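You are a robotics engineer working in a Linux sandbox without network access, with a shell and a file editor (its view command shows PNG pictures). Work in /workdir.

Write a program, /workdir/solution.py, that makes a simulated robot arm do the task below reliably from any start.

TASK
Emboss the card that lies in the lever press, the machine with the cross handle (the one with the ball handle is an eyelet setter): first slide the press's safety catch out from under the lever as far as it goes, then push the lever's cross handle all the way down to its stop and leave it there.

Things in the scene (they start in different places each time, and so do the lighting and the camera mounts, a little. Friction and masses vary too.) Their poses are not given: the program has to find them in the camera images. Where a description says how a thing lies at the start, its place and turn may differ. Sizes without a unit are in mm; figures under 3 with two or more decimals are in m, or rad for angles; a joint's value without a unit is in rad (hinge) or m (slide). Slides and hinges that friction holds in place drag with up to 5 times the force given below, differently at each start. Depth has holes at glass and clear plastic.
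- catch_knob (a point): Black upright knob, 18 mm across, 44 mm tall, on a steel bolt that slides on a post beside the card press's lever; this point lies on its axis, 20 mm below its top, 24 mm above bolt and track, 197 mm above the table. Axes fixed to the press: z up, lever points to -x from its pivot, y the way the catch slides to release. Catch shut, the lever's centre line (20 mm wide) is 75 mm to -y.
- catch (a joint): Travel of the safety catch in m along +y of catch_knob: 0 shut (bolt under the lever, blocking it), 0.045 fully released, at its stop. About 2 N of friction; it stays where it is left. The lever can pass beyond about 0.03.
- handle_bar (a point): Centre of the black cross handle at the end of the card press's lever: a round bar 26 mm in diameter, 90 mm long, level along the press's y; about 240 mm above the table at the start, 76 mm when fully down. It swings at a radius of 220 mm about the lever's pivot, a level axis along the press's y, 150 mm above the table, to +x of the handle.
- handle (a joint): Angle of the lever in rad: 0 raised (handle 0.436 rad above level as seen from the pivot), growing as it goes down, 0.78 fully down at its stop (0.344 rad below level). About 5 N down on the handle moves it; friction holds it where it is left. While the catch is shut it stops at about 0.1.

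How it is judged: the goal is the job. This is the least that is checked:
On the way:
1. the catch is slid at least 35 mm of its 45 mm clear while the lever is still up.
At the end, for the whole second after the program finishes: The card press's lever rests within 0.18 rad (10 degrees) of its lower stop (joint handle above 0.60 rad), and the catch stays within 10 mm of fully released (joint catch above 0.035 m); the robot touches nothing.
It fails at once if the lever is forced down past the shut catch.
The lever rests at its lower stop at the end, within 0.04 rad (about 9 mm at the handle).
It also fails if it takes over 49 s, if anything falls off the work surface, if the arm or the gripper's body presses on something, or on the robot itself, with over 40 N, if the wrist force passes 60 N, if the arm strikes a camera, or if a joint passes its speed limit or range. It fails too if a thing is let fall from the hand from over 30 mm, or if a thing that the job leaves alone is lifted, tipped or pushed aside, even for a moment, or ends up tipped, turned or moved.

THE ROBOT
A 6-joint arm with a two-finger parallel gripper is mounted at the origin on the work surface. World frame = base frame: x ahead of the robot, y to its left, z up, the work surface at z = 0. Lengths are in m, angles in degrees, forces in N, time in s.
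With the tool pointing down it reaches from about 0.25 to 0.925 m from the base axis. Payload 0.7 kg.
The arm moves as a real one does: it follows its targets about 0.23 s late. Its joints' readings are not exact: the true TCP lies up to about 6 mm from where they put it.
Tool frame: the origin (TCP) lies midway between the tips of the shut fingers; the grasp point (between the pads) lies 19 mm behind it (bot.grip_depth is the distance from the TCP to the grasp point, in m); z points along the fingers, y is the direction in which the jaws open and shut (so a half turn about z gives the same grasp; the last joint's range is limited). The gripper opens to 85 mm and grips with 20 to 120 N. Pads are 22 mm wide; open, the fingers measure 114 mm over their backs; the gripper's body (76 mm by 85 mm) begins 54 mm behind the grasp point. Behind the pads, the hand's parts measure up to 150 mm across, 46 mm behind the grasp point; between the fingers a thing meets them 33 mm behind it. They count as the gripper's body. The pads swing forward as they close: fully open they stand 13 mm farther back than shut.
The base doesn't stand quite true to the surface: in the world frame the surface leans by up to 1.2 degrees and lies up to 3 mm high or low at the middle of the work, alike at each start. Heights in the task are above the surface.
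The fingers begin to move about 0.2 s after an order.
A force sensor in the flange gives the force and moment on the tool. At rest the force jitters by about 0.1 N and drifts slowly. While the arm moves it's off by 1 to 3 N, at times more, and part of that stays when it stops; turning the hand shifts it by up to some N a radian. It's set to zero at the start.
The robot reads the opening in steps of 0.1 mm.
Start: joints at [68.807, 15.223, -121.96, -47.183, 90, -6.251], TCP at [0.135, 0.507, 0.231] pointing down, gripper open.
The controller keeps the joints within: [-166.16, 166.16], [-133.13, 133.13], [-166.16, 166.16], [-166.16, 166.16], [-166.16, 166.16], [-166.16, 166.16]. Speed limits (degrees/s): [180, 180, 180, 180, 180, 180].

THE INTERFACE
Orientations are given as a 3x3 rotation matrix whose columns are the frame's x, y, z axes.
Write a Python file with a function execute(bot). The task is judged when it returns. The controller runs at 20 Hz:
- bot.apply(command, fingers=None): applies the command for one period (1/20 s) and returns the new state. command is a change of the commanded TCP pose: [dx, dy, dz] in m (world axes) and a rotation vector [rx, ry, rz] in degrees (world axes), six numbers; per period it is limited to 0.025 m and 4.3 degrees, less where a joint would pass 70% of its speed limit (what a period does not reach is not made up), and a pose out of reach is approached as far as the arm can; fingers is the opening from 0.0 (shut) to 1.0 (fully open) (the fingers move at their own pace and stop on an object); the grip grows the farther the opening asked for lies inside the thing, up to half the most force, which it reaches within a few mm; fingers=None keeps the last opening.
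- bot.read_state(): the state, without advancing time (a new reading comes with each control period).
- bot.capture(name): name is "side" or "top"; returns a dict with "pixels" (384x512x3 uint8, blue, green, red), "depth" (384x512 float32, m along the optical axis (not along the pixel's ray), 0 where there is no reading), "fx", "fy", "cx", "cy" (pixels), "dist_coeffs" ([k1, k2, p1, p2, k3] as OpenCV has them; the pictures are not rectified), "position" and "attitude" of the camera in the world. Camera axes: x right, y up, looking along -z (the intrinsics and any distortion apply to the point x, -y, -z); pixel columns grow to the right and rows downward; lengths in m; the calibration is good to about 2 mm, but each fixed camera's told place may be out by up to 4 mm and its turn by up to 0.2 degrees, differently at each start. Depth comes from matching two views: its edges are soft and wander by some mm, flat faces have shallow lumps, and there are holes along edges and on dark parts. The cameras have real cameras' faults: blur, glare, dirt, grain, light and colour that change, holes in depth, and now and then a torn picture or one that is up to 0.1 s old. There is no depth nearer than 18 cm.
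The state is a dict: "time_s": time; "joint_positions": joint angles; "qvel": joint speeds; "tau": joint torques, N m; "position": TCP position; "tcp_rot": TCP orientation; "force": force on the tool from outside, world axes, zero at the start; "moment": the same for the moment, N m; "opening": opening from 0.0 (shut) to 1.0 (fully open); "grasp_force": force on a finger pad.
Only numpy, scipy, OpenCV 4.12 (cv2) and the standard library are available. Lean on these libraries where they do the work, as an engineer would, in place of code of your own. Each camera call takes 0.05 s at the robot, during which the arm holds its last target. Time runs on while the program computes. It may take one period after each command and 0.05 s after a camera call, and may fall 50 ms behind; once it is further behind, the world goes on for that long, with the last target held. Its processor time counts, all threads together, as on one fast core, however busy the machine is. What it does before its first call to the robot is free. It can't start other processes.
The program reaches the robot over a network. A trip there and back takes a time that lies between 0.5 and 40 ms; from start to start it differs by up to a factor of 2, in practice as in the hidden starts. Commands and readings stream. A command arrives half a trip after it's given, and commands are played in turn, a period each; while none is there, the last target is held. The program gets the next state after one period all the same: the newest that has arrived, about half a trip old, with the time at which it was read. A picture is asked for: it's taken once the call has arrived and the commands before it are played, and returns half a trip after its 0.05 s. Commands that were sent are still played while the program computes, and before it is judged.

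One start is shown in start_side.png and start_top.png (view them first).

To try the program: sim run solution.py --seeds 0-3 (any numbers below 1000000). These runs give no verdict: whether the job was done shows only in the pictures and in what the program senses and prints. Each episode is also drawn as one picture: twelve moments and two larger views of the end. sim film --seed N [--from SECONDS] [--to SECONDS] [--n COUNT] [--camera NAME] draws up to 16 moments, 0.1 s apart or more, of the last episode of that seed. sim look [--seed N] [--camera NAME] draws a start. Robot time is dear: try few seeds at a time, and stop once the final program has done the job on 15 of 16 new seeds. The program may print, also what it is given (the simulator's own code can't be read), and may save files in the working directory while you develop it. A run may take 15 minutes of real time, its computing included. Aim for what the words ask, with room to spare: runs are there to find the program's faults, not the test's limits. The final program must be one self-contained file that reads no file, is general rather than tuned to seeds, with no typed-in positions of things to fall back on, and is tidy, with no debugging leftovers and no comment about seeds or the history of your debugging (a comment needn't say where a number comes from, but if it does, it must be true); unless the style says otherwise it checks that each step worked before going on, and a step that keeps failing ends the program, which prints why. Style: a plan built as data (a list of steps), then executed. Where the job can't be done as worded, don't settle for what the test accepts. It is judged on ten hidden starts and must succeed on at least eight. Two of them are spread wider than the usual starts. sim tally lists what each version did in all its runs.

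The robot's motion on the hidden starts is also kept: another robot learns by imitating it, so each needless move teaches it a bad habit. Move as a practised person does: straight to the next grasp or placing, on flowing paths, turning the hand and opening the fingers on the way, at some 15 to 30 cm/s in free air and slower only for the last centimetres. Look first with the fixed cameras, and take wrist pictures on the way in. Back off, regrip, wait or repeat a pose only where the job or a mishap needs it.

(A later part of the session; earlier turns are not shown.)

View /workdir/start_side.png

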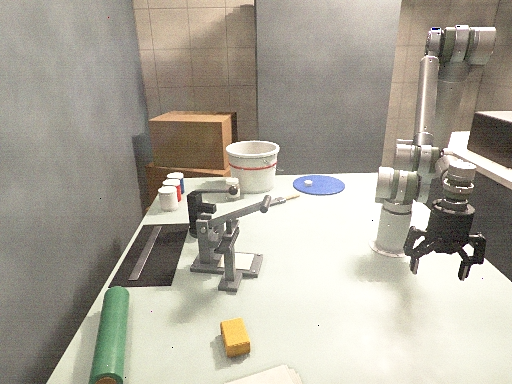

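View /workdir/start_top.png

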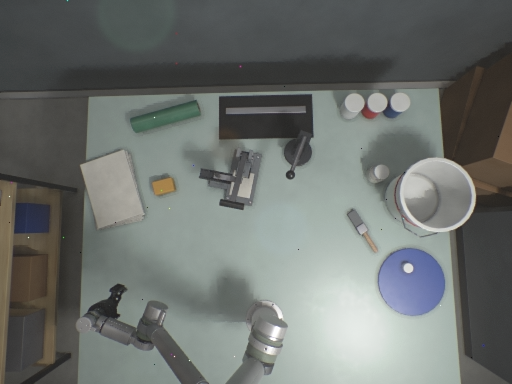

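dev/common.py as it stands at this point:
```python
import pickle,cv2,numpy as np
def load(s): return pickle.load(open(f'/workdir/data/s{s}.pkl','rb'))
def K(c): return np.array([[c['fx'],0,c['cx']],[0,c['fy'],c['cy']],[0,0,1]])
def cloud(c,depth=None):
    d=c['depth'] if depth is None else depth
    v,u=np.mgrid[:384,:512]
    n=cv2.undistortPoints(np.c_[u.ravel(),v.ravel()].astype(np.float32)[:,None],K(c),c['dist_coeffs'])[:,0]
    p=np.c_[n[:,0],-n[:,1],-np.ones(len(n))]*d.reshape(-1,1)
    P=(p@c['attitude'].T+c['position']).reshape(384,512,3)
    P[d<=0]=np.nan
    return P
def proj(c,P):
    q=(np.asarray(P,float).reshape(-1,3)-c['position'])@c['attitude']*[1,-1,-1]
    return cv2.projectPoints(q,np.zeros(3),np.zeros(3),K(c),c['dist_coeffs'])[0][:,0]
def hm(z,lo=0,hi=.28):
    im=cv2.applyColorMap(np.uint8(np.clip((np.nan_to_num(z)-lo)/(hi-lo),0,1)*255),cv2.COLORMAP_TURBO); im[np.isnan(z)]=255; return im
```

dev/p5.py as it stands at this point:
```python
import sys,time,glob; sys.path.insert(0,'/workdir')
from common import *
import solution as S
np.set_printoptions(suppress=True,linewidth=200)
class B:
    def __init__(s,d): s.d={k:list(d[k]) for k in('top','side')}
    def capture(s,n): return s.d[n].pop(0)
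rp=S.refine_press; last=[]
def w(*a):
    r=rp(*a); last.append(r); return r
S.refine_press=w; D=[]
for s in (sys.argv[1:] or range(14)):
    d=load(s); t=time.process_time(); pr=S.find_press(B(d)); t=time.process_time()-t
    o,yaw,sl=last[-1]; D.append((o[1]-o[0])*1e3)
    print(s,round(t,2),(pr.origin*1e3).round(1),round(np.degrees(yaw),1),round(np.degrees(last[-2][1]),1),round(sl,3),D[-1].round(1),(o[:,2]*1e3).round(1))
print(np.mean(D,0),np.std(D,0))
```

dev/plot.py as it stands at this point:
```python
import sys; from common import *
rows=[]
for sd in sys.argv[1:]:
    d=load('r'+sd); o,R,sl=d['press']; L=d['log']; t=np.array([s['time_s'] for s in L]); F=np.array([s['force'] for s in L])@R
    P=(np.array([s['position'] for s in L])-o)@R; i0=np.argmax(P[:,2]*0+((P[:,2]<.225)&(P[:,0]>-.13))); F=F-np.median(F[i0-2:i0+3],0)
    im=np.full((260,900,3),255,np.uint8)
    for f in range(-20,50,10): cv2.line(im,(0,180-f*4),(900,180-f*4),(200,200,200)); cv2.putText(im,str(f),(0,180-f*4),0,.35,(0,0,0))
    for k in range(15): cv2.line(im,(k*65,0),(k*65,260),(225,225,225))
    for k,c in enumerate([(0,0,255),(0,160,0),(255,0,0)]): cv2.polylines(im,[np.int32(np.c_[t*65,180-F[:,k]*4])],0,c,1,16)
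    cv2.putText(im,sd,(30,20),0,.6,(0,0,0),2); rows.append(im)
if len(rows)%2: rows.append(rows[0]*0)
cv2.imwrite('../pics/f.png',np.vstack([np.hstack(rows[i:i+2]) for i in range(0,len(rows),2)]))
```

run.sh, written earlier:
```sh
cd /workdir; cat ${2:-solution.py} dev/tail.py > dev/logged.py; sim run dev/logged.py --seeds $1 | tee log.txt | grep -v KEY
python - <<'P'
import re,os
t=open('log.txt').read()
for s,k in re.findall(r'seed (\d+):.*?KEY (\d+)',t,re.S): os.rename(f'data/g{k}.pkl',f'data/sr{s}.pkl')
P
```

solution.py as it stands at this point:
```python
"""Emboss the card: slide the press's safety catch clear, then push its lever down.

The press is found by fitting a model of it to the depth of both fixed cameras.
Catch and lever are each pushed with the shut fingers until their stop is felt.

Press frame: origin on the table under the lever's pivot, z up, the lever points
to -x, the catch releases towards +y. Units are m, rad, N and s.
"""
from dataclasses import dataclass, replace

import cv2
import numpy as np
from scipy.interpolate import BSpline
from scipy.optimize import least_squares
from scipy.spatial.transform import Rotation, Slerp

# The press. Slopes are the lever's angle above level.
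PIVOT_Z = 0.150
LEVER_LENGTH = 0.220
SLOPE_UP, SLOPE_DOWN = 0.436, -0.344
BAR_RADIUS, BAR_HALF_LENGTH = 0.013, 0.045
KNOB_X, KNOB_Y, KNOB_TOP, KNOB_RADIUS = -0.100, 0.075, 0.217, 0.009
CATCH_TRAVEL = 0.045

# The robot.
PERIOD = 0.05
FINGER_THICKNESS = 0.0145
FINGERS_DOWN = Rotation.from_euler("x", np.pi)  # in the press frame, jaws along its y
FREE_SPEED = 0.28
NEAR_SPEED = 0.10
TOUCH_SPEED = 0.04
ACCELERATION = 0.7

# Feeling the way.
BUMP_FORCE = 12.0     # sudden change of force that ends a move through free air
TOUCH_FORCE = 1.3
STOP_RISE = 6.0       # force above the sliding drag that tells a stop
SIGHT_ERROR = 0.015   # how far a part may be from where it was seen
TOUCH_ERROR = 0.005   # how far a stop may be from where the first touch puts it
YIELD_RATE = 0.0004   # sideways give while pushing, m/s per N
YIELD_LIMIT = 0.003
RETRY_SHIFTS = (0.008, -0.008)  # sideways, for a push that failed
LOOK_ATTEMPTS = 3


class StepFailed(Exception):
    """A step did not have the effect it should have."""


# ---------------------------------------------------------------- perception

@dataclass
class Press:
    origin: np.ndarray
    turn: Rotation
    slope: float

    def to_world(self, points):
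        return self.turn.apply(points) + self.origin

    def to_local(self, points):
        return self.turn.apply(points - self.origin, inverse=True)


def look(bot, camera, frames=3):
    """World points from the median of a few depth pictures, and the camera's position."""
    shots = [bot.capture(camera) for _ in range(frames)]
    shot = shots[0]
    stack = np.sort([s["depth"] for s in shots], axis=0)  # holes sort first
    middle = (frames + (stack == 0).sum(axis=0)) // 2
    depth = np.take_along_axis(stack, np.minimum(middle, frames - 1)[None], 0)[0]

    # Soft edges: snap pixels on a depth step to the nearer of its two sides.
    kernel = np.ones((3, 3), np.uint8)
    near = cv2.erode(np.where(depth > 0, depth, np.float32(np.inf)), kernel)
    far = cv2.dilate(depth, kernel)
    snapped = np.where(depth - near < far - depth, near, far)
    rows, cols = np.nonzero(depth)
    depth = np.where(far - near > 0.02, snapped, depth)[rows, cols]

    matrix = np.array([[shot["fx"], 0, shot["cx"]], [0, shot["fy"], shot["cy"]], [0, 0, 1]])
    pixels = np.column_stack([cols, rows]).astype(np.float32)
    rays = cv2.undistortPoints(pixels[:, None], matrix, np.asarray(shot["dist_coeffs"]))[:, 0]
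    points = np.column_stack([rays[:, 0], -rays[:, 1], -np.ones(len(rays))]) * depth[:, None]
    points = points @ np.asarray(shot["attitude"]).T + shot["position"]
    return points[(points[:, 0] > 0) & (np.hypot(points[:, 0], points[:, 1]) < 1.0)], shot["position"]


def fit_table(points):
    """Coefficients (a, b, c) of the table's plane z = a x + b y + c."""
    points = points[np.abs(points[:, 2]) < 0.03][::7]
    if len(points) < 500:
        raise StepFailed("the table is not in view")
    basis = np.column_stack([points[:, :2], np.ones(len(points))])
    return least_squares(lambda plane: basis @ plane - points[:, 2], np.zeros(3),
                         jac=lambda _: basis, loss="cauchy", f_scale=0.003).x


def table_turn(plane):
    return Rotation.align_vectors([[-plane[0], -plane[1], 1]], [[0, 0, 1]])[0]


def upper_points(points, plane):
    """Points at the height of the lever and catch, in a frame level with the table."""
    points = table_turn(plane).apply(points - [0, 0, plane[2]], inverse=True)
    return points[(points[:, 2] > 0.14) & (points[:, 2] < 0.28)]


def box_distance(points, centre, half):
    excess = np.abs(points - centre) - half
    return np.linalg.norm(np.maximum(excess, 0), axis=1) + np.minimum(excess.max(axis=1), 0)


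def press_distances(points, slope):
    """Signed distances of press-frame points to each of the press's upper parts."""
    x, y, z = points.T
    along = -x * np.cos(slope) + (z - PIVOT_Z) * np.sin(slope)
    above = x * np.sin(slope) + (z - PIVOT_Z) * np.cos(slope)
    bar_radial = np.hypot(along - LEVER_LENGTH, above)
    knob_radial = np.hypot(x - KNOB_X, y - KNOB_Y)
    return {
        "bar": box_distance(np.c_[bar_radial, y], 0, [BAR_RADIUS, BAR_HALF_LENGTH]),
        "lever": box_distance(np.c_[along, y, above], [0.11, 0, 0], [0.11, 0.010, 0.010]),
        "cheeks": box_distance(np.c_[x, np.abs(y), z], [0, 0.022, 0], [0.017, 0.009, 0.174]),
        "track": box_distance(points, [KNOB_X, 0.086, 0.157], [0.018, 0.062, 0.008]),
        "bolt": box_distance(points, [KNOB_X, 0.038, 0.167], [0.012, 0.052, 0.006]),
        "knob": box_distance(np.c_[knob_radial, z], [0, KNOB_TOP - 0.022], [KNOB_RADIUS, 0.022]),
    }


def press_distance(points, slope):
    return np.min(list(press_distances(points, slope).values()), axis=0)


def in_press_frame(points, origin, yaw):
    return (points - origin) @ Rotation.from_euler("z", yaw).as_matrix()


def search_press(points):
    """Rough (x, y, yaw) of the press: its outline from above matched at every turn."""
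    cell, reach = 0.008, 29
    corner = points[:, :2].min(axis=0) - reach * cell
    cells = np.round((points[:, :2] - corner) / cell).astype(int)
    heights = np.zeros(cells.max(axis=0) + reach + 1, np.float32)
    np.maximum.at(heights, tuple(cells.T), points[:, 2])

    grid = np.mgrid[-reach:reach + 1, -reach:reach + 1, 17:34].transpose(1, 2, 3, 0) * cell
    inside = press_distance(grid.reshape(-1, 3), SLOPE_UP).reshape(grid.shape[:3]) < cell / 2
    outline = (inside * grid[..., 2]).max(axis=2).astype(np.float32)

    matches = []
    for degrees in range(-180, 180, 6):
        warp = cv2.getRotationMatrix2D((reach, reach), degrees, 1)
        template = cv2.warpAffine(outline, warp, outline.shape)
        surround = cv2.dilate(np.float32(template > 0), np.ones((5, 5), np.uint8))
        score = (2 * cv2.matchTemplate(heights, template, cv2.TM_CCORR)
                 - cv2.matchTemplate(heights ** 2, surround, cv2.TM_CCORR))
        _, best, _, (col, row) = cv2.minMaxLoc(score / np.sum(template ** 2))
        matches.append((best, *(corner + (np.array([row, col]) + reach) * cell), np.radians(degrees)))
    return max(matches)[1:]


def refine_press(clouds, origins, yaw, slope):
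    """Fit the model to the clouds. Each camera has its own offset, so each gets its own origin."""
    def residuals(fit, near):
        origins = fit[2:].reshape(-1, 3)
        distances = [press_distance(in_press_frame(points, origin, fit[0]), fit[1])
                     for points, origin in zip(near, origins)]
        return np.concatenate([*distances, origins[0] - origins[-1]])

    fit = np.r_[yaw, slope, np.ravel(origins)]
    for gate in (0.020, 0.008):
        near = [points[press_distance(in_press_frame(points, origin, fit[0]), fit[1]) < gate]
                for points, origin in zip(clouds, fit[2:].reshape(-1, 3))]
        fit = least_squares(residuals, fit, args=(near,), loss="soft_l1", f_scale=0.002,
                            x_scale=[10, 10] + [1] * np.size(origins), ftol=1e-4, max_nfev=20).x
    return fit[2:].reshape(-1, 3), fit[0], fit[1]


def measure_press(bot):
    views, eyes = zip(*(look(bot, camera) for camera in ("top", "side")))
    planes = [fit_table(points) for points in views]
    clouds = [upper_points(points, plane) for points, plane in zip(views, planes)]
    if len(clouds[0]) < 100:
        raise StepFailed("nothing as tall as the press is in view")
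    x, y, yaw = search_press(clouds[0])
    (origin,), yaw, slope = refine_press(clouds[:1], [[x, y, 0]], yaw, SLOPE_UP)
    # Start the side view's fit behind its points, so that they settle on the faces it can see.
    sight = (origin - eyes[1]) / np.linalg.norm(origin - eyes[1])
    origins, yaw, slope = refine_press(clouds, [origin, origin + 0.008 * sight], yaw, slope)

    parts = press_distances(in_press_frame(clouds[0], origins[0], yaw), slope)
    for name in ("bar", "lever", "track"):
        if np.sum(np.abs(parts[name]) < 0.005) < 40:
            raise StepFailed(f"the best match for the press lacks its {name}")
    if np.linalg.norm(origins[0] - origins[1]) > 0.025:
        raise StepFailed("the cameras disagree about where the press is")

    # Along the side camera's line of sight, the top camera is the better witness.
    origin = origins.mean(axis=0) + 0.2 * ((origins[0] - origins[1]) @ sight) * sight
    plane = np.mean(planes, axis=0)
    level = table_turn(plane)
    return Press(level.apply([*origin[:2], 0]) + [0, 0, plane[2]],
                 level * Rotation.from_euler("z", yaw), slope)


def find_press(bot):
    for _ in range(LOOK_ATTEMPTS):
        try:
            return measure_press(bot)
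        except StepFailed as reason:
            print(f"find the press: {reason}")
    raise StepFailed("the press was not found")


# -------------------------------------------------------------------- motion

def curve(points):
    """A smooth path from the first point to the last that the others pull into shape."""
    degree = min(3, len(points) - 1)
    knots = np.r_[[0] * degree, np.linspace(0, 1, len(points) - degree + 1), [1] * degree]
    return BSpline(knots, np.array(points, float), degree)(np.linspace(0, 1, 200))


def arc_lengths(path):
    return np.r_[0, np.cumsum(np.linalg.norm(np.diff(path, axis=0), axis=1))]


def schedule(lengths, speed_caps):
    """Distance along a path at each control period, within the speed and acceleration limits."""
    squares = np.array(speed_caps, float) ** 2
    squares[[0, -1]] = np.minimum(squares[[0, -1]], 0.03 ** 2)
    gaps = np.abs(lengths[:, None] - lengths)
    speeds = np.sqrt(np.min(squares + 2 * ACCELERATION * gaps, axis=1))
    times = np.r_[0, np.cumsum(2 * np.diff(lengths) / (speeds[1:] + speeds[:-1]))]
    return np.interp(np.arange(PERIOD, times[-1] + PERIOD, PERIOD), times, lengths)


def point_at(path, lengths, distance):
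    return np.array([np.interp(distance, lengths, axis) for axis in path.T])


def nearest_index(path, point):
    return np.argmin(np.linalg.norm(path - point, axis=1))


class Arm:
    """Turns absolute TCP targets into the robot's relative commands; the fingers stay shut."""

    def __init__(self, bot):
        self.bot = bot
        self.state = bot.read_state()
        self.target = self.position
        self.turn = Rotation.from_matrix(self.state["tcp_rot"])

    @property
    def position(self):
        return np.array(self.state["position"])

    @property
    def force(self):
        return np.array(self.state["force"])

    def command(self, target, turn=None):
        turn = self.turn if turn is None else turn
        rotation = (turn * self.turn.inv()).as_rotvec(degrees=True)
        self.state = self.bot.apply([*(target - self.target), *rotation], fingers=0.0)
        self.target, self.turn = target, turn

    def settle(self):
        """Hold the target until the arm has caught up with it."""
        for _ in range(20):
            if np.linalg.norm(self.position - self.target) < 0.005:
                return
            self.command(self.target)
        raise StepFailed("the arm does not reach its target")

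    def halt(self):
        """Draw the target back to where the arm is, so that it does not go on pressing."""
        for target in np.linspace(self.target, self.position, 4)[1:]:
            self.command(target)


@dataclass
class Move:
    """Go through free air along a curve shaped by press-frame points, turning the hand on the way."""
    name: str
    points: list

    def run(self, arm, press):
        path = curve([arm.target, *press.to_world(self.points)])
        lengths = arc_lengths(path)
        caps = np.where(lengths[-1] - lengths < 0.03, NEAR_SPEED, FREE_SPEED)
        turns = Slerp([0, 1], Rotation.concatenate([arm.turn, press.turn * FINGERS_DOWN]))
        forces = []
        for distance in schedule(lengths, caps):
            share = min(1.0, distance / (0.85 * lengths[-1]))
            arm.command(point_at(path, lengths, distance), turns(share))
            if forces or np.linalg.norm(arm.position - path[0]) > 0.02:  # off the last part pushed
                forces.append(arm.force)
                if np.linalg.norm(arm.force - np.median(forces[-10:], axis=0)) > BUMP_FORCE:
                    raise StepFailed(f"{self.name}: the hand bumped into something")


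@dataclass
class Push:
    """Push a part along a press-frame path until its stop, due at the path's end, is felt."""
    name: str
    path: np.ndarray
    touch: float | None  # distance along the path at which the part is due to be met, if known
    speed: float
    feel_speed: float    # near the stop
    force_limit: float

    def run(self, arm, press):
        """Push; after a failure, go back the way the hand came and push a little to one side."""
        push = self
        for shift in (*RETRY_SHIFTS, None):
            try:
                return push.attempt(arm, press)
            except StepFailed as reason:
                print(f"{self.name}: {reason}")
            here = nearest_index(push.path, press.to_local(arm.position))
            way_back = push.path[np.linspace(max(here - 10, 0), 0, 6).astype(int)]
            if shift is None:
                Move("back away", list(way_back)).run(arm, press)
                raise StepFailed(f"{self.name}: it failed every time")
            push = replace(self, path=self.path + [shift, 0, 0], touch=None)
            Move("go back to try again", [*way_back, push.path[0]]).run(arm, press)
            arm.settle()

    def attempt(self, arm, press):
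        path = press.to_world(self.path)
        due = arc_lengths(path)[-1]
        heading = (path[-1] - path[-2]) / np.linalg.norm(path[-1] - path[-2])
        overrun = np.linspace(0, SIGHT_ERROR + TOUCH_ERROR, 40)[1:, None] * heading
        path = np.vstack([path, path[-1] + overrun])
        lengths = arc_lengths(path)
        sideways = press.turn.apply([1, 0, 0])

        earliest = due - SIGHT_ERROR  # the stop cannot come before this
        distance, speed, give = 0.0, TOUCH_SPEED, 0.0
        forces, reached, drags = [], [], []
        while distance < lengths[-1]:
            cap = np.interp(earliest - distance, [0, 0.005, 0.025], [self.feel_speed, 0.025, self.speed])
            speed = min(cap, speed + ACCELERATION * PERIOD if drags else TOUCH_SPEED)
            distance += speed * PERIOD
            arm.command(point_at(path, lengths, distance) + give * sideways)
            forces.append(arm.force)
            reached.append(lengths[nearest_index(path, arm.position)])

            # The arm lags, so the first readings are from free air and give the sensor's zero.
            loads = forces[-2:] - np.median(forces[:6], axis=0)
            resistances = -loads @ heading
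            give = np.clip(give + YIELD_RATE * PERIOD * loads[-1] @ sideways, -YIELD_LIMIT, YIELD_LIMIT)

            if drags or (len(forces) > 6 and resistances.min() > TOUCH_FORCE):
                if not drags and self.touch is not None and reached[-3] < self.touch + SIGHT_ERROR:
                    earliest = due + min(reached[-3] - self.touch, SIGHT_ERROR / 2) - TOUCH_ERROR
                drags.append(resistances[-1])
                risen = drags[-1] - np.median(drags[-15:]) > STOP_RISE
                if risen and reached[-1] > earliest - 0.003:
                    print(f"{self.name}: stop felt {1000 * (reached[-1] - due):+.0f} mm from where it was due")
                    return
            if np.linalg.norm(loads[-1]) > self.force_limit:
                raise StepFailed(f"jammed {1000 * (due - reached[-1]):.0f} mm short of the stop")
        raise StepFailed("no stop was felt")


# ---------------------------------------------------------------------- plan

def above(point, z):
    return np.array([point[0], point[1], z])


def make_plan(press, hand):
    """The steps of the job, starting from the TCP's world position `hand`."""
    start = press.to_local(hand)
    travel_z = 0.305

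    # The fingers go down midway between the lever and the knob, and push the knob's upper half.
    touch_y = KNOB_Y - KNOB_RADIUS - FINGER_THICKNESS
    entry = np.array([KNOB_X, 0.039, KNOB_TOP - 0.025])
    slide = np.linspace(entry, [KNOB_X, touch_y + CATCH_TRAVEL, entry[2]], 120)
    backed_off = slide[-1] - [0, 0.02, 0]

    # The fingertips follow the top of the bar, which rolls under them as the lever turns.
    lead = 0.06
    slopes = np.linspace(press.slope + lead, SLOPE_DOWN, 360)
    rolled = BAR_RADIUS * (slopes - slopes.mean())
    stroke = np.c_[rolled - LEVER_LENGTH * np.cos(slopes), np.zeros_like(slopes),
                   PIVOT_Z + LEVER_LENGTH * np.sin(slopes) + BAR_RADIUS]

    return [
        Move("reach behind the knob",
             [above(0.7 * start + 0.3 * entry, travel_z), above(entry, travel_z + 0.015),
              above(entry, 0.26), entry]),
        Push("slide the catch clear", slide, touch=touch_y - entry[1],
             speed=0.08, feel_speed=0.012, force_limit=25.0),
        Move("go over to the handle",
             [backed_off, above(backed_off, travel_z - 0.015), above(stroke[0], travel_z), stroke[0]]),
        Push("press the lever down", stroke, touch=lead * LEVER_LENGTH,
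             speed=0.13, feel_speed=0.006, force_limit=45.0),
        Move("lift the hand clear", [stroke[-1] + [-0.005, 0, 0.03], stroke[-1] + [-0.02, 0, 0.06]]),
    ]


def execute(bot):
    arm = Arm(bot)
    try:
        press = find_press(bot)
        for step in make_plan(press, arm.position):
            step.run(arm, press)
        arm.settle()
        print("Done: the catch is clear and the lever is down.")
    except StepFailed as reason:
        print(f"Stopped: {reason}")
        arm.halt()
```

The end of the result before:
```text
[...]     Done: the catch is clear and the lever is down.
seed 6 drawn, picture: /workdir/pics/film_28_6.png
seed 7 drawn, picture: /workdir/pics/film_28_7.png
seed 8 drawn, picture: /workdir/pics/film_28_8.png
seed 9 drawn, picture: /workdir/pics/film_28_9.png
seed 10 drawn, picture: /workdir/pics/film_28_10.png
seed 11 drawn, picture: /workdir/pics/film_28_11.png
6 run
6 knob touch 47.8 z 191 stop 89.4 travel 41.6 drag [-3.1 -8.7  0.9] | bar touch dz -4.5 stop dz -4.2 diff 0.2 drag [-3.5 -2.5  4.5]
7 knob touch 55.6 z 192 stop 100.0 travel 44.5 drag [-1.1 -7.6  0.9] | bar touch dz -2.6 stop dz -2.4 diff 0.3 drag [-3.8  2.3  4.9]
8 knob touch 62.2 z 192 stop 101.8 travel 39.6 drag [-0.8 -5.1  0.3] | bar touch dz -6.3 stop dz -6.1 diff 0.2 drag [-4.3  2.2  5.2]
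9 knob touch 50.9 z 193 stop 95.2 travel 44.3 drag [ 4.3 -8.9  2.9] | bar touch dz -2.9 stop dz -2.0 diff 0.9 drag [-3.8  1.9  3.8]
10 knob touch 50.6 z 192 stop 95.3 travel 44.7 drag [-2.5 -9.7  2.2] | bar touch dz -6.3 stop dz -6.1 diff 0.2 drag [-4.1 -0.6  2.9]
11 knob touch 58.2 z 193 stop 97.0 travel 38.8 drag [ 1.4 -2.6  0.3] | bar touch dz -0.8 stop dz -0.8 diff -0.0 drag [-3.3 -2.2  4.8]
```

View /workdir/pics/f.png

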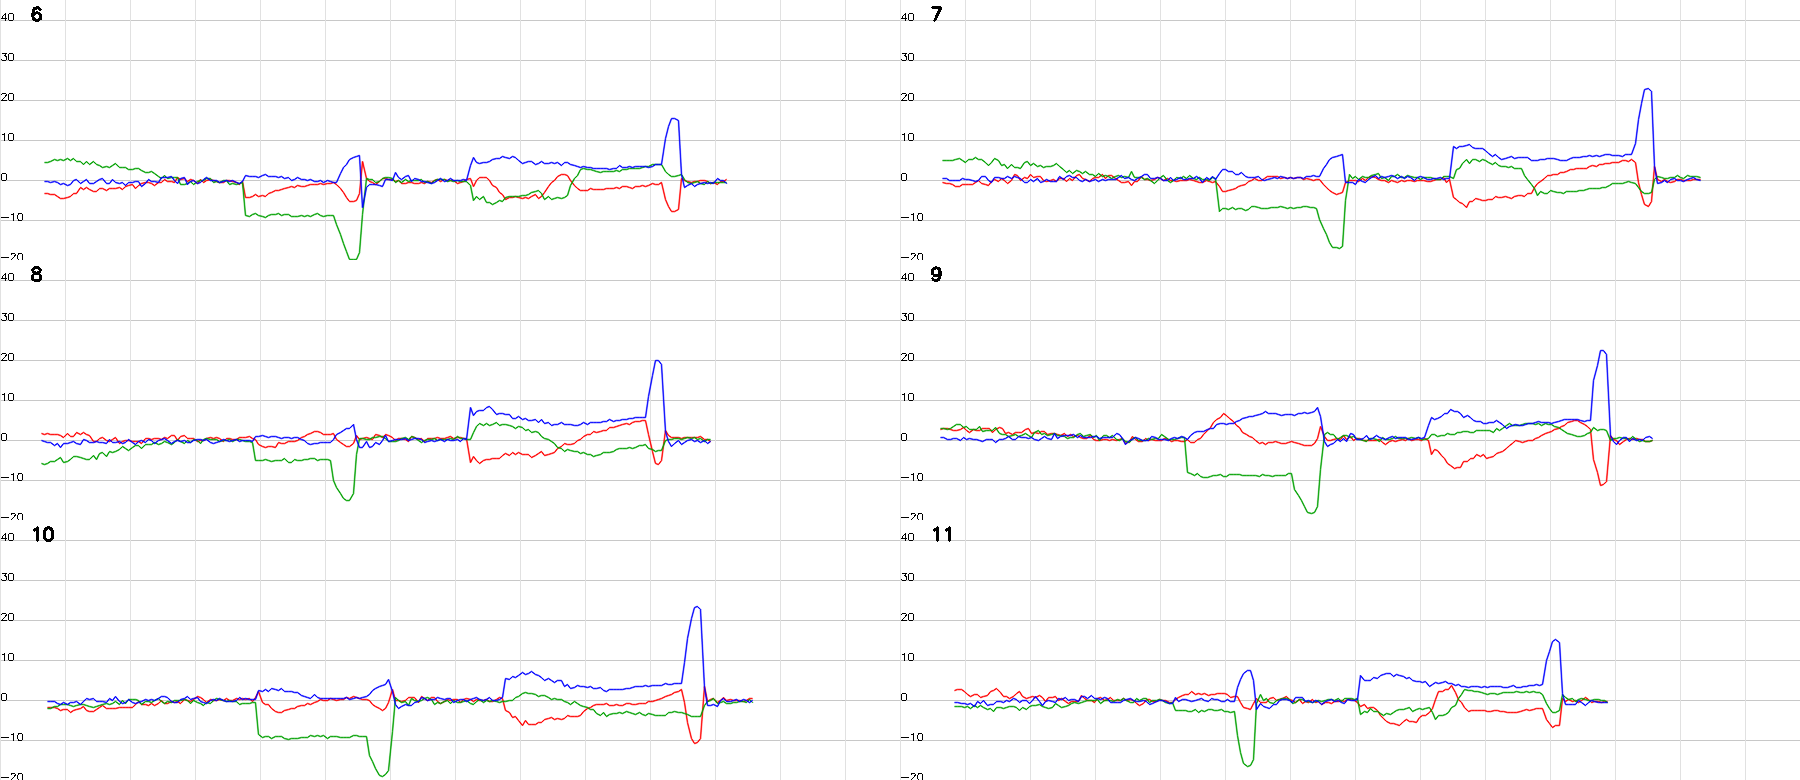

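```bash
cd /workdir/dev; cat > endv.py <<'E'
import sys; sys.path.insert(0,'/workdir')
from common import *
import solution as S
from scipy.optimize import least_squares
class B:
    def __init__(s,d): s.d={k:list(d[k]) for k in('top','side')}
    def capture(s,n): return s.d[n].pop(0)
def wire(ang,ky):
    hx,hz=-.22*np.cos(ang),.15+.22*np.sin(ang); L=[]
    for a in np.linspace(0,6.28,16):
        for y in(-.045,.045): L.append([hx+.013*np.cos(a),y,hz+.013*np.sin(a)])
        L.append([-.1+.009*np.cos(a),ky+.009*np.sin(a),.217])
    return np.array(L)
def knob(p,org,yaw):
    q=S.in_press_frame(p,org,yaw); m=(abs(q[:,0]+.1)<.014)&(q[:,1]>.045)&(q[:,1]<.15)&(q[:,2]>.188)&(q[:,2]<.23); return np.median(q[m,1])*1e3 if m.sum()>3 else np.nan
T=[]
rp=S.refine_press; last=[]
def w(*a):
    r=rp(*a); last.append(r); return r
S.refine_press=w
for sd in sys.argv[1:]:
    d=load('r'+sd); S.measure_press(B(d)); org,yaw,sl=last[-1]; out=f'{sd} yaw {np.degrees(yaw):.0f}'; row=[]
    for i,cam in enumerate(('top','side')):
        p,_=S.look(B(d),cam); pl=S.fit_table(p); e,_=S.look(B(d['end']),cam)
        lev=lambda p:S.table_turn(pl).apply(p-[0,0,pl[2]],inverse=True)
        out+=f' | {cam} knob y {knob(lev(p),org[i],yaw):.0f} -> {knob(lev(e),org[i],yaw):.0f}'
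        q=S.in_press_frame(lev(e),org[i],yaw); q=q[(q[:,0]<-.13)&(q[:,0]>-.23)&(abs(q[:,1])<.05)&(q[:,2]>.05)&(q[:,2]<.125)]
        if len(q)>30:
            f=lambda a:np.minimum(*[S.press_distances(q,a[0])[k] for k in('bar','lever')])
            out+=f' angle {.436-least_squares(f,[-.30],loss="cauchy",f_scale=.002).x[0]:.3f}'
        W=S.table_turn(pl).apply(S.Rotation.from_euler('z',yaw).apply(wire(-.344,.12))+org[i])+[0,0,pl[2]]
        uv=proj(d[cam][0],W); oo=((uv.min(0)+uv.max(0))/2-40).astype(int)
        im=np.mean([c['pixels'] for c in d['end'][cam]],0)[oo[1]:oo[1]+80,oo[0]:oo[0]+80]; im=cv2.resize(np.uint8((im/255)**.6*255),None,fx=4,fy=4,interpolation=cv2.INTER_CUBIC)
        for u in (uv-oo+.5)*4-.5: cv2.circle(im,tuple(np.round(u).astype(int).tolist()),1,(0,0,255),-1)
        cv2.putText(im,sd,(5,20),0,.6,(255,0,0),2); T.append(im)
    print(out)
while len(T)%6: T.append(T[0]*0)
cv2.imwrite('../pics/e.png',np.vstack([np.hstack(T[i:i+6]) for i in range(0,len(T),6)]))
E
python endv.py 0 1 2 3 4 5 6 7 8 9 10 11
```

View /workdir/pics/e.png

```text
0 yaw -4 | top knob y 74 -> 118 angle 0.769 | side knob y 79 -> 127 angle 0.772
1 yaw 25 | top knob y 79 -> 119 angle 0.781 | side knob y 82 -> 126 angle 0.770
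2 yaw -39 | top knob y 76 -> 119 angle 0.776 | side knob y 80 -> 123 angle 0.781
3 yaw 0 | top knob y 72 -> 122 angle 0.776 | side knob y 76 -> 124 angle 0.766
4 yaw 7 | top knob y 76 -> 122 angle 0.754 | side knob y 84 -> 126 angle 0.773
5 yaw -20 | top knob y 79 -> 120 angle 0.781 | side knob y 80 -> 126 angle 0.781
6 yaw -10 | top knob y 74 -> 121 angle 0.764 | side knob y 67 -> 108 angle 0.773
7 yaw -35 | top knob y 75 -> 119 angle 0.775 | side knob y 82 -> 122 angle 0.777
8 yaw 10 | top knob y 76 -> 120 angle 0.782 | side knob y 87 -> 125 angle 0.763
9 yaw -1 | top knob y 75 -> 124 angle 0.760 | side knob y 80 -> 123 angle 0.767
10 yaw 4 | top knob y 75 -> 120 angle 0.778 | side knob y 81 -> 123 angle 0.772
11 yaw -36 | top knob y 80 -> 119 angle 0.768 | side knob y 84 -> 124 angle 0.778
```

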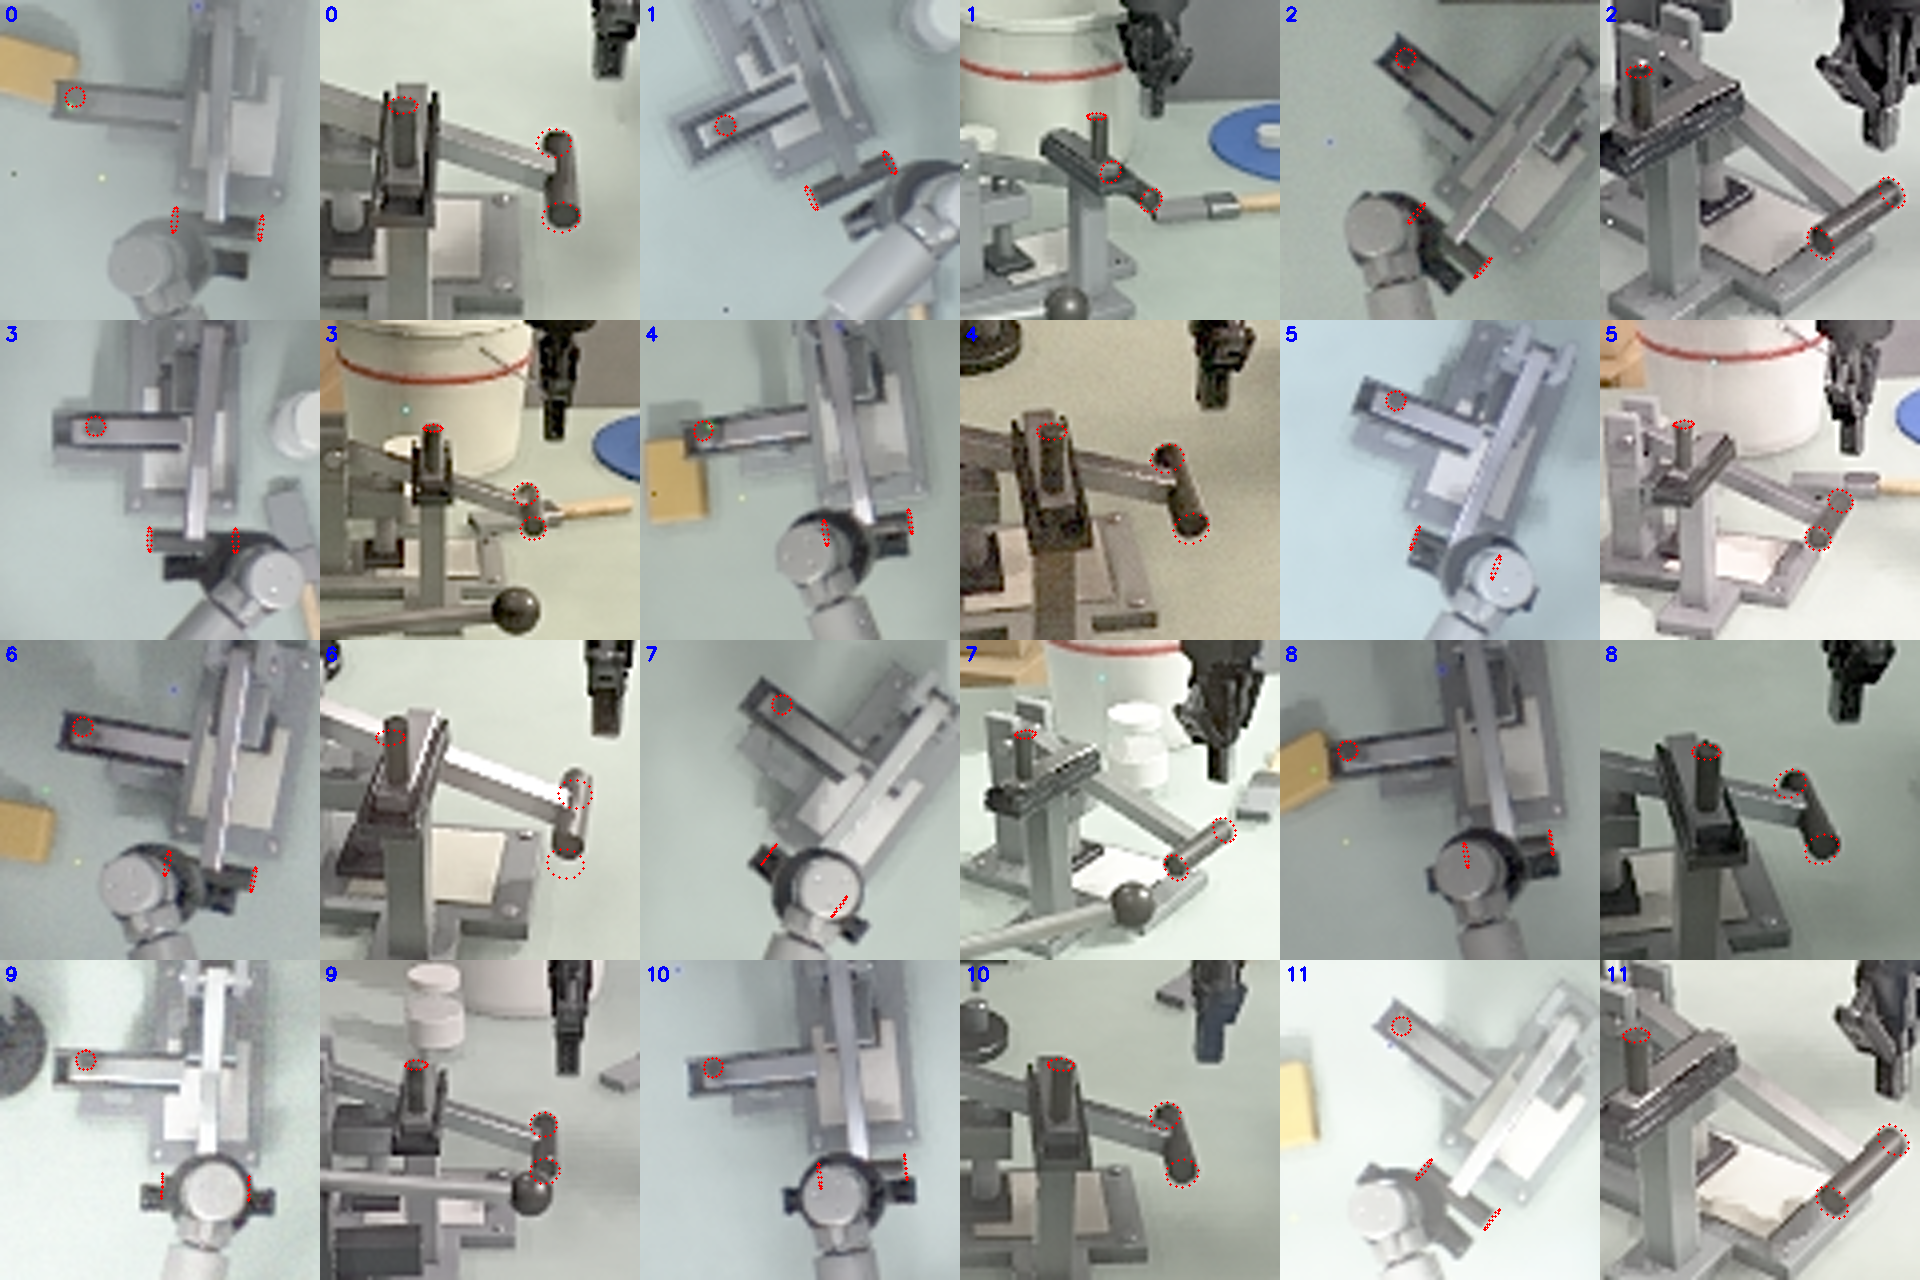

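```bash
cd /workdir/dev; python p5.py 6 r6; python - <<'E'
import sys; sys.path.insert(0,'/workdir')
from common import *
import solution as S
np.set_printoptions(suppress=True,precision=1)
class B:
    def __init__(s,d): s.d={k:list(d[k]) for k in('top','side')}
    def capture(s,n): return s.d[n].pop(0)
rows=[]
for sd in('6','r6'):
    d=load(sd); V=[S.look(B(d),c)[0] for c in('top','side')]; pl=[S.fit_table(v) for v in V]; cl=[S.upper_points(v,p) for v,p in zip(V,pl)]
    x,y,yaw=S.search_press(cl[0]); (o,),yaw,sl=S.refine_press(cl[:1],[[x,y,0]],yaw,.436); print(o*1e3,[p*1e3 for p in pl])
    q=S.in_press_frame(cl[1],o,yaw); q=q[S.press_distance(q,sl)<.03]
    print([(dy,round(np.mean(np.abs(S.press_distance(q-[0,dy/1e3,0],sl))<.002),2).item()) for dy in range(-10,32,3)])
    im=np.zeros((600,900,3),np.uint8)
    for c,col in zip(cl,[(0,255,0),(0,0,255)]):
        for p in S.in_press_frame(c,o,yaw): cv2.circle(im,(int((p[0]+.25)*3000),int(500-p[1]*3000)),1,col,-1)
    rows.append(im)
cv2.imwrite('../pics/x.png',np.hstack(rows))
E
```

View /workdir/pics/x.png

```text
6 0.81 [652.6 175.1  -4.1] -9.5 -9.3 0.427 [-1.3  7.3 -0.7] [-0.5 -1.2]
r6 0.96 [654.2 181.7  -4.1] -9.5 -8.9 0.434 [ 1.9 23.6 -0.4] [-1.4 -1.9]
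[ 0.29123025 15.46769116 -0.58168465] [1.58774719 8.15915296 0.1418384 ]
[653.4 172.6  -0.5] [array([-16.7,  -8.6,   4.7]), array([-15.7,  -9.3,  11.4])]
[(-10, 0.12), (-7, 0.13), (-4, 0.14), (-1, 0.17), (2, 0.29), (5, 0.46), (8, 0.45), (11, 0.36), (14, 0.31), (17, 0.28), (20, 0.31), (23, 0.35), (26, 0.41), (29, 0.26)]
[653.3 173.8  -1.7] [array([-16.8,  -8.4,   4.9]), array([-15.8,  -9.3,  11.4])]
[(-10, 0.12), (-7, 0.12), (-4, 0.14), (-1, 0.18), (2, 0.32), (5, 0.47), (8, 0.43), (11, 0.34), (14, 0.31), (17, 0.3), (20, 0.32), (23, 0.38), (26, 0.39), (29, 0.24)]
```

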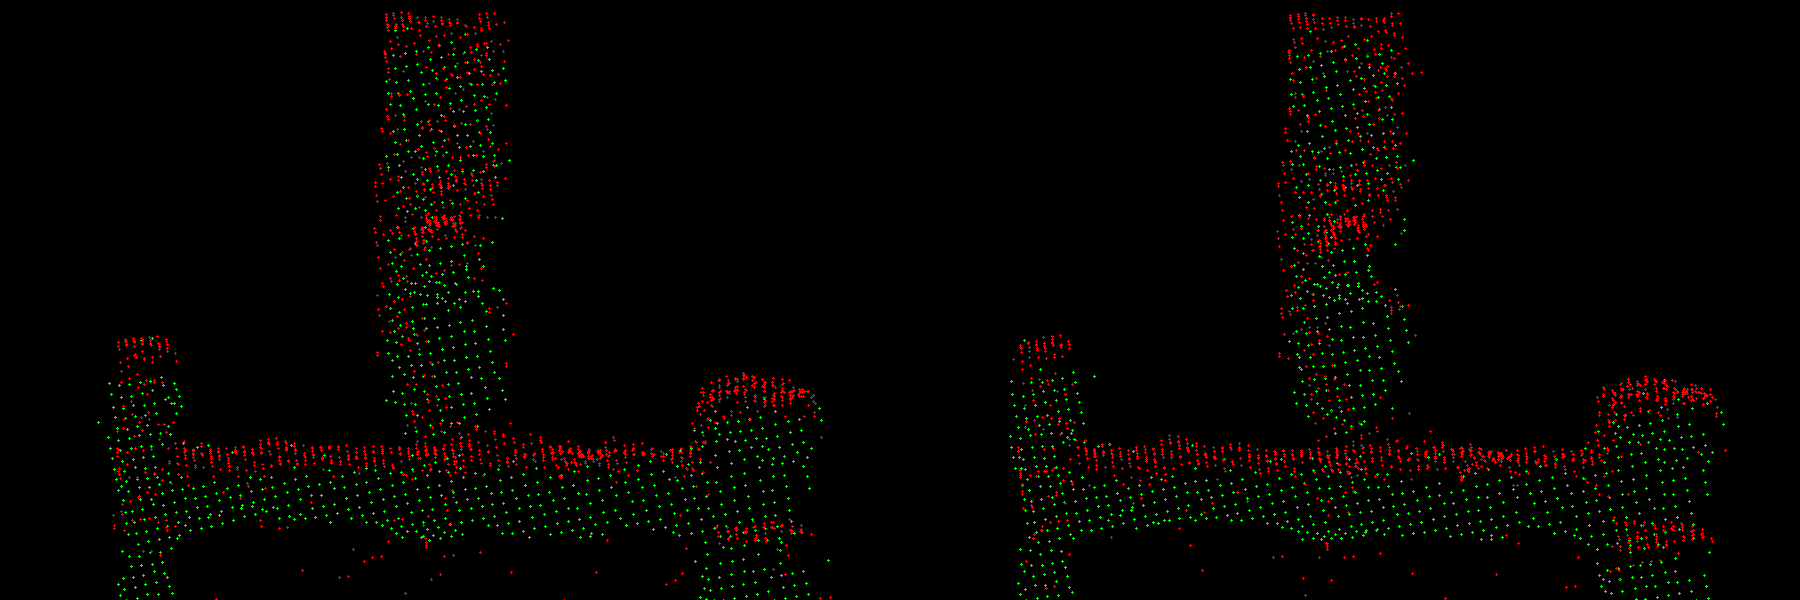

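```bash
cd /workdir; python - <<'E'
s=open('solution.py').read()
s=s.replace("def refine_press(clouds, origins, yaw, slope):","def refine_press(clouds, origins, yaw, slope, gates):")
s=s.replace("for gate in (0.020, 0.008):","for gate in gates:  # points farther than this from the model are left out")
a=s.index("    (origin,), yaw, slope = refine"); b=s.index("    parts = press_distances(")
s=s[:a]+'''    (origin,), yaw, slope = refine_press(clouds[:1], [[x, y, 0]], yaw, SLOPE_UP, gates=(0.020, 0.008))

    # The side view would also fit the model's hidden faces, so scan its line of sight for a start.
    sight = np.r_[origin[:2] - eyes[1][:2], 0]
    sight /= np.linalg.norm(sight)
    starts = origin + np.linspace(-0.012, 0.012, 9)[:, None] * sight
    misfits = [press_distance(in_press_frame(clouds[1], start, yaw), slope) for start in starts]
    start = starts[np.argmax(np.sum(np.abs(misfits) < 0.003, axis=1))]
    origins, yaw, slope = refine_press(clouds, [origin, start], yaw, slope, gates=(0.008, 0.008))

'''+s[b:]
s=s.replace("> 0.025:\n        raise StepFailed(\"the cameras","> 0.020:\n        raise StepFailed(\"the cameras")
s=s.replace("TOUCH_ERROR = 0.005   # how far a stop may be from where the first touch puts it\n","")
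s=s.replace("SIGHT_ERROR + TOUCH_ERROR","1.3 * SIGHT_ERROR").replace("- TOUCH_ERROR","- self.slack")
s=s.replace('''    speed: float
    feel_speed''','''    slack: float         # how much sooner the stop may come than the first touch suggests
    speed: float
    feel_speed''')
s=s.replace('''        Push("slide the catch clear", slide, touch=touch_y - entry[1],
             speed=0.08, feel_speed=0.012,''','''        Push("slide the catch clear", slide, touch=touch_y - entry[1], slack=0.008,
             speed=0.08, feel_speed=0.015,''')
s=s.replace("touch=lead * LEVER_LENGTH,","touch=lead * LEVER_LENGTH, slack=0.004,")
s=s.replace("earliest - 0.003","earliest - 0.004")
s=s.replace("[KNOB_X, 0.039,","[KNOB_X, 0.038,")
open('solution.py','w').write(s)
E
cd dev; cat > stress.py <<'E'
import sys,time,copy; sys.path.insert(0,'/workdir')
from common import *
import solution as S
np.set_printoptions(suppress=True,precision=1,linewidth=200)
rng=np.random.default_rng(0)
class B:
    def __init__(s,d): s.d={k:list(d[k]) for k in('top','side')}
    def capture(s,n): return s.d[n].pop(0)
rp=S.refine_press; last=[]
def w(*a,**k):
    r=rp(*a,**k); last.append(r); return r
S.refine_press=w
look=S.look
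for sd in [*range(14)]+[f'r{i}' for i in range(12)]:
    d=load(sd); S.look=look; p0=S.measure_press(B(d)); o0=last[-1][0].copy(); k0=p0.to_world([-.1,.075,.2]); E=[]
    V={c:look(B(d),c) for c in('top','side')}
    for t in range(5):
        # shift side camera so that the true disagreement is up to 13 mm; move and turn the press
        e=np.r_[rng.uniform(-12,12,2)/1e3-(o0[1]-o0[0])[:2],0]; R=S.Rotation.from_euler('z',rng.uniform(-.5,.5)); sh=np.r_[rng.uniform(-.04,.04,2),0]
        mv=lambda p:R.apply(p-p0.origin)+p0.origin+sh
        def lk(b,c):
            p,eye=V[c]; p=p.copy(); q=p0.to_local(p); m=(q[:,2]>.1)&(abs(q[:,0]+.1)<.14)&(abs(q[:,1]-.05)<.112)
            if c=='side': p[m]+=e
            p[m]=mv(p[m]); return p,mv(eye)
        S.look=lk
        try:
            p=S.measure_press(None); o=last[-1][0]; E.append(np.linalg.norm(((o[1]-o[0])-R.apply(o0[1]-o0[0]+e))[:2])*1e3)
        except S.StepFailed as r: E.append(-1); print(r)
    print(sd,(o0[1]-o0[0])*1e3,np.array(E))
E
OMP_NUM_THREADS=1 OPENBLAS_NUM_THREADS=1 python stress.py; sed -i 's/def w(\*a):/def w(*a,**k):/; s/r=rp(\*a);/r=rp(*a,**k);/' endv.py p5.py
```

```text
0 [-0.2 -1.8  1.2] [0.2 0.1 0.2 0.1 0.1]
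1 [ 4.3 -6.   0.1] [ 0.3  0.7  0.2  0.  17.4]
2 [ 0.9  4.  -1.3] [ 0.4 15.8  0.3  0.3  0. ]
3 [ 1.2  5.4 -1.8] [2.9 0.2 0.1 1.6 0.8]
4 [ 0.7 -4.1 -1. ] [0.2 2.7 0.2 0.4 2.9]
5 [ 2.2 -1.5  1.2] [1.  0.2 0.7 0.1 1.1]
6 [-1.3  7.3 -0.7] [17.4  0.   0.1  0.1  0.1]
7 [ 1.6 -3.   0.6] [ 0.6  0.2 14.9 15.   0.2]
8 [ 0.  -4.7  0.9] [ 0.   0.1  0.3  0.1 17.1]
9 [-4. -0. -1.] [0.3 0.2 0.2 0.1 0. ]
10 [ 5.   3.9 -0.3] [0.3 0.4 0.3 0.5 0.1]
11 [9.2 0.5 0.6] [0.1 0.1 0.3 0.5 0.3]
12 [ 4.6 -3.6 -2.4] [0.1 0.5 0.7 0.6 0.4]
13 [-6.1 -3.4 -0.8] [0.2 1.  1.  0.1 0.2]
r0 [ 0.5 -2.1  0.9] [0.2 0.3 0.1 0.2 0.1]
r1 [ 4.1 -5.2  0.8] [ 0.2  0.8 17.1  0.3  1. ]
r2 [-0.3  3.4 -0.8] [0.4 0.4 3.6 0.5 0.2]
r3 [ 2.3  5.2 -2. ] [0.1 0.2 0.2 0.6 2.9]
r4 [ 0.6 -3.8 -0.6] [1.4 1.8 1.  0.3 2.6]
r5 [ 2.5 -1.2  0.8] [0.4 0.5 0.2 0.5 0.3]
r6 [-0.8  6.6 -0.8] [0.2 0.3 0.2 0.3 0.1]
r7 [ 1.4 -1.6 -0.4] [ 0.3  0.  15.6  0.3 15.9]
r8 [ 0.4 -4.1  0.6] [0.2 0.3 0.4 0.5 0.2]
r9 [-2.9 -0.2 -0.5] [0.3 0.8 0.8 0.7 0.3]
r10 [ 5.7  3.8 -0.2] [0.4 2.9 0.3 0.3 0.2]
r11 [9.2 1.  0.3] [ 0.4  0.6  0.1 16.6  0.4]
```

```bash
cd /workdir; python - <<'E'
s=open('solution.py').read()
a=s.index("    # The side view would also fit"); b=s.index("    origins, yaw, slope = refine_press(clouds, [origin, start]")
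s=s[:a]+'''    # The side view would also fit the model's hidden faces, so its fit needs a good start.
    ray = origin + [0, 0, PIVOT_Z] - eyes[1]
    sight = ray * [1, 1, 0] / np.linalg.norm(ray[:2])
    start = max(origin + np.linspace(-0.012, 0.012, 9)[:, None] * sight,
                key=lambda guess: count_facing(clouds[1], ray, guess, yaw, slope))
'''+s[b:]
s=s.replace('''def measure_press(bot):''','''def count_facing(points, ray, origin, yaw, slope):
    """How many points lie on faces of the model that a camera looking along `ray` can see."""
    nearer = points - 0.005 * ray / np.linalg.norm(ray)
    at, before = (press_distance(in_press_frame(p, origin, yaw), slope) for p in (points, nearer))
    return np.sum((np.abs(at) < 0.003) & (before > at))


def measure_press(bot):''')
open('solution.py','w').write(s)
E
cd dev; OMP_NUM_THREADS=1 OPENBLAS_NUM_THREADS=1 python stress.py; OMP_NUM_THREADS=1 OPENBLAS_NUM_THREADS=1 python p5.py 0 1
```

```text
0 [-0.2 -1.8  1.2] [0.2 0.1 0.2 0.1 0.1]
1 [ 4.3 -6.   0.1] [0.3 0.7 0.2 0.  1.2]
2 [ 0.9  4.  -1.3] [0.4 0.1 0.3 0.3 0. ]
3 [ 1.2  5.4 -1.8] [2.2 0.2 0.1 1.6 0.8]
4 [ 0.7 -4.1 -1. ] [0.2 2.7 0.2 0.4 2.9]
5 [ 2.2 -1.5  1.2] [1.  0.2 0.7 0.1 1.4]
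6 [-1.3  7.3 -0.7] [0.4 0.  0.1 0.1 0.1]
7 [ 1.6 -3.   0.6] [1.5 1.3 0.5 0.6 0.2]
8 [ 0.  -4.7  0.9] [0.1 0.1 0.3 0.1 0.2]
9 [-4. -0. -1.] [0.3 0.2 0.2 0.1 0. ]
10 [ 5.   3.9 -0.3] [0.3 0.4 0.3 0.5 0.1]
11 [9.2 0.5 0.6] [0.1 0.1 0.3 0.5 0.3]
12 [ 4.6 -3.6 -2.4] [0.1 0.5 0.6 0.6 0.4]
13 [-6.1 -3.4 -0.8] [0.2 1.  1.  0.1 0.2]
r0 [ 0.5 -2.1  0.9] [0.2 0.3 0.1 0.2 0.1]
r1 [ 4.1 -5.2  0.8] [0.2 0.8 0.2 0.6 1. ]
r2 [-0.3  3.4 -0.8] [0.4 0.4 3.6 1.1 0.2]
r3 [ 2.3  5.2 -2. ] [0.2 0.2 0.2 0.3 2.8]
r4 [ 0.6 -3.8 -0.6] [1.4 1.8 1.  0.3 2.7]
r5 [ 2.5 -1.2  0.8] [0.4 0.5 0.2 0.5 0.3]
r6 [-0.8  6.6 -0.8] [0.2 0.3 0.2 0.3 0.1]
r7 [ 1.7 -1.8 -0.3] [ 1.  10.6  0.7  0.7  0.8]
r8 [ 0.4 -4.2  0.6] [0.1 0.2 0.3 0.5 0.1]
r9 [-2.9 -0.2 -0.5] [0.3 0.8 0.8 0.7 0.4]
r10 [ 5.7  3.8 -0.2] [0.4 2.9 0.3 0.3 0.2]
r11 [9.2 1.  0.3] [ 0.4  0.6  0.1 16.4  0.4]
0 0.31 [599.9 220.6  -4.9] -4.5 -5.3 0.432 [-0.2 -1.8  1.2] [-2.6 -1.5]
1 0.31 [ 607.8 -231.5   -0.2] 25.2 26.3 0.411 [ 4.3 -6.   0.1] [-1.3 -1.2]
[ 2.05442124 -3.89711924  0.64265648] [2.21253969 2.07088808 0.54465328]
```

```bash
cd /workdir; cp solution.py dev/inj.py; cat >> dev/inj.py <<'E'
_m=measure_press
def measure_press(bot):
    p=_m(bot); p.origin=p.to_world([-0.019,0,0]); return p
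E
bash dev/run.sh 12-13 dev/inj.py; cd dev; sed -i 's/t\*65/t*28/; s/k\*65/k*28/g; s/range(15)/range(33)/' plot.py; python plot.py 12 13;  sed -i 's/t\*28/t*65/; s/k\*28/k*65/g' plot.py; python endv.py 12 13
```

View /workdir/pics/f.png

```text
seed 12: ran (15.31 s, 0.23 s of it while the program computed)
  peaks (forces smoothed over 0.04 s; joint_speed as a share of its limit): {'wrist_N': 20.72, 'joint_speed': 0.25}
  printed:
    slide the catch clear: stop felt +8 mm from where it was due
    press the lever down: stop felt +8 mm from where it was due
    Done: the catch is clear and the lever is down.
seed 13: ran (14.68 s, 0.23 s of it while the program computed)
  peaks (forces smoothed over 0.04 s; joint_speed as a share of its limit): {'wrist_N': 23.54, 'joint_speed': 0.21}
  printed:
    slide the catch clear: stop felt +10 mm from where it was due
    press the lever down: stop felt +11 mm from where it was due
    Done: the catch is clear and the lever is down.
seed 12 drawn, picture: /workdir/pics/film_30_12.png
seed 13 drawn, picture: /workdir/pics/film_30_13.png
2 run
12 yaw -4 | top knob y 79 -> 119 angle 0.780 | side knob y 80 -> 120 angle 0.773
13 yaw 1 | top knob y 75 -> 121 angle 0.767 | side knob y 82 -> 123 angle 0.767
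```

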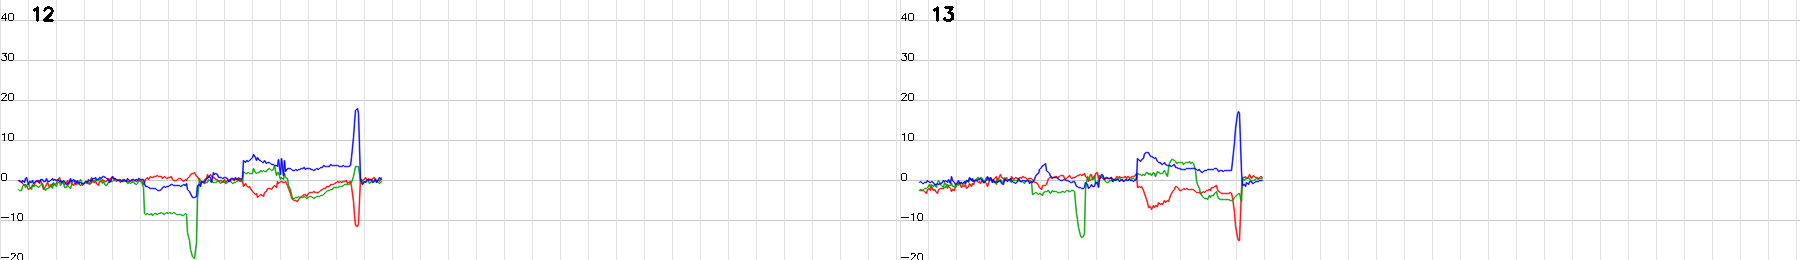

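```bash
cd /workdir/dev; cat > tip.py <<'E'
import sys; sys.path.insert(0,'/workdir')
from common import *
import solution as S
class B:
    def __init__(s,d): s.d={k:list(d[k]) for k in('top','side')}
    def capture(s,n): return s.d[n].pop(0)
rp=S.refine_press; last=[]
def w(*a,**k):
    r=rp(*a,**k); last.append(r); return r
S.refine_press=w; A=[]
for sd in sys.argv[1:]:
    d=load('r'+sd); pr=S.measure_press(B(d)); org,yaw,sl=last[-1]
    p,_=S.look(B(d),'side'); pl=S.fit_table(p); e,_=S.look(B(d['end']),'side')
    q=S.in_press_frame(S.table_turn(pl).apply(e-[0,0,pl[2]],inverse=True),org[1],yaw)
    t=pr.to_local(d['log'][-1]['cmd']); q=q-t; q=q[(abs(q[:,0])<.035)&(abs(q[:,1])<.03)&(q[:,2]>.008)&(q[:,2]<.035)]
    if len(q)>10: A.append(np.percentile(q[:,0],[8,92]).mean()*1e3); print(sd,round(np.degrees(yaw)),len(q),round(A[-1],1))
print(np.mean(A),np.std(A))
E
python tip.py 0 1 2 3 4 5 6 7 8 9 10 11; cd ..; sed -i 's/-0.019,0,0/-0.028,0,0/' dev/inj.py;  bash dev/run.sh 12 dev/inj.py; sed -i 's/-0.028,0,0/0.016,0,0/' dev/inj.py;  bash dev/run.sh 13 dev/inj.py; cd dev; python endv.py 12 13
```

```text
0 -4 56 3.3
1 25 28 1.9
2 -39 67 -2.0
3 0 18 0.2
4 7 65 3.7
5 -20 25 0.2
6 -9 55 0.3
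7 -35 43 0.8
8 10 54 1.5
9 -1 23 4.7
10 4 42 1.1
11 -36 74 -0.4
1.269324498004188 1.812271352597299
seed 12: stopped at 19.32 s: the arm or the gripper's body pressed on something with over 40 N (gripper body/arm wrist3 on handle_c1) (19.32 s, 0.22 s of it while the program computed)
  peaks (forces smoothed over 0.04 s; joint_speed as a share of its limit): {'wrist_N': 24.22, 'joint_speed': 0.25}
  printed:
    slide the catch clear: no stop was felt
    slide the catch clear: stop felt +9 mm from where it was due
seed 12 drawn, picture: /workdir/pics/film_31_12.png
1 run
seed 13: ran (21.82 s, 0.21 s of it while the program computed)
  peaks (forces smoothed over 0.04 s; joint_speed as a share of its limit): {'wrist_N': 46.51, 'joint_speed': 0.21}
  printed:
    slide the catch clear: no stop was felt
    slide the catch clear: no stop was felt
    slide the catch clear: stop felt +1 mm from where it was due
    press the lever down: stop felt -0 mm from where it was due
    Done: the catch is clear and the lever is down.
seed 13 drawn, picture: /workdir/pics/film_32_13.png
1 run
12 yaw -4 | top knob y 79 -> 119 angle 0.780 | side knob y 80 -> 120 angle 0.773
13 yaw 1 | top knob y 75 -> 121 angle 0.774 | side knob y 82 -> 123 angle 0.767
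```

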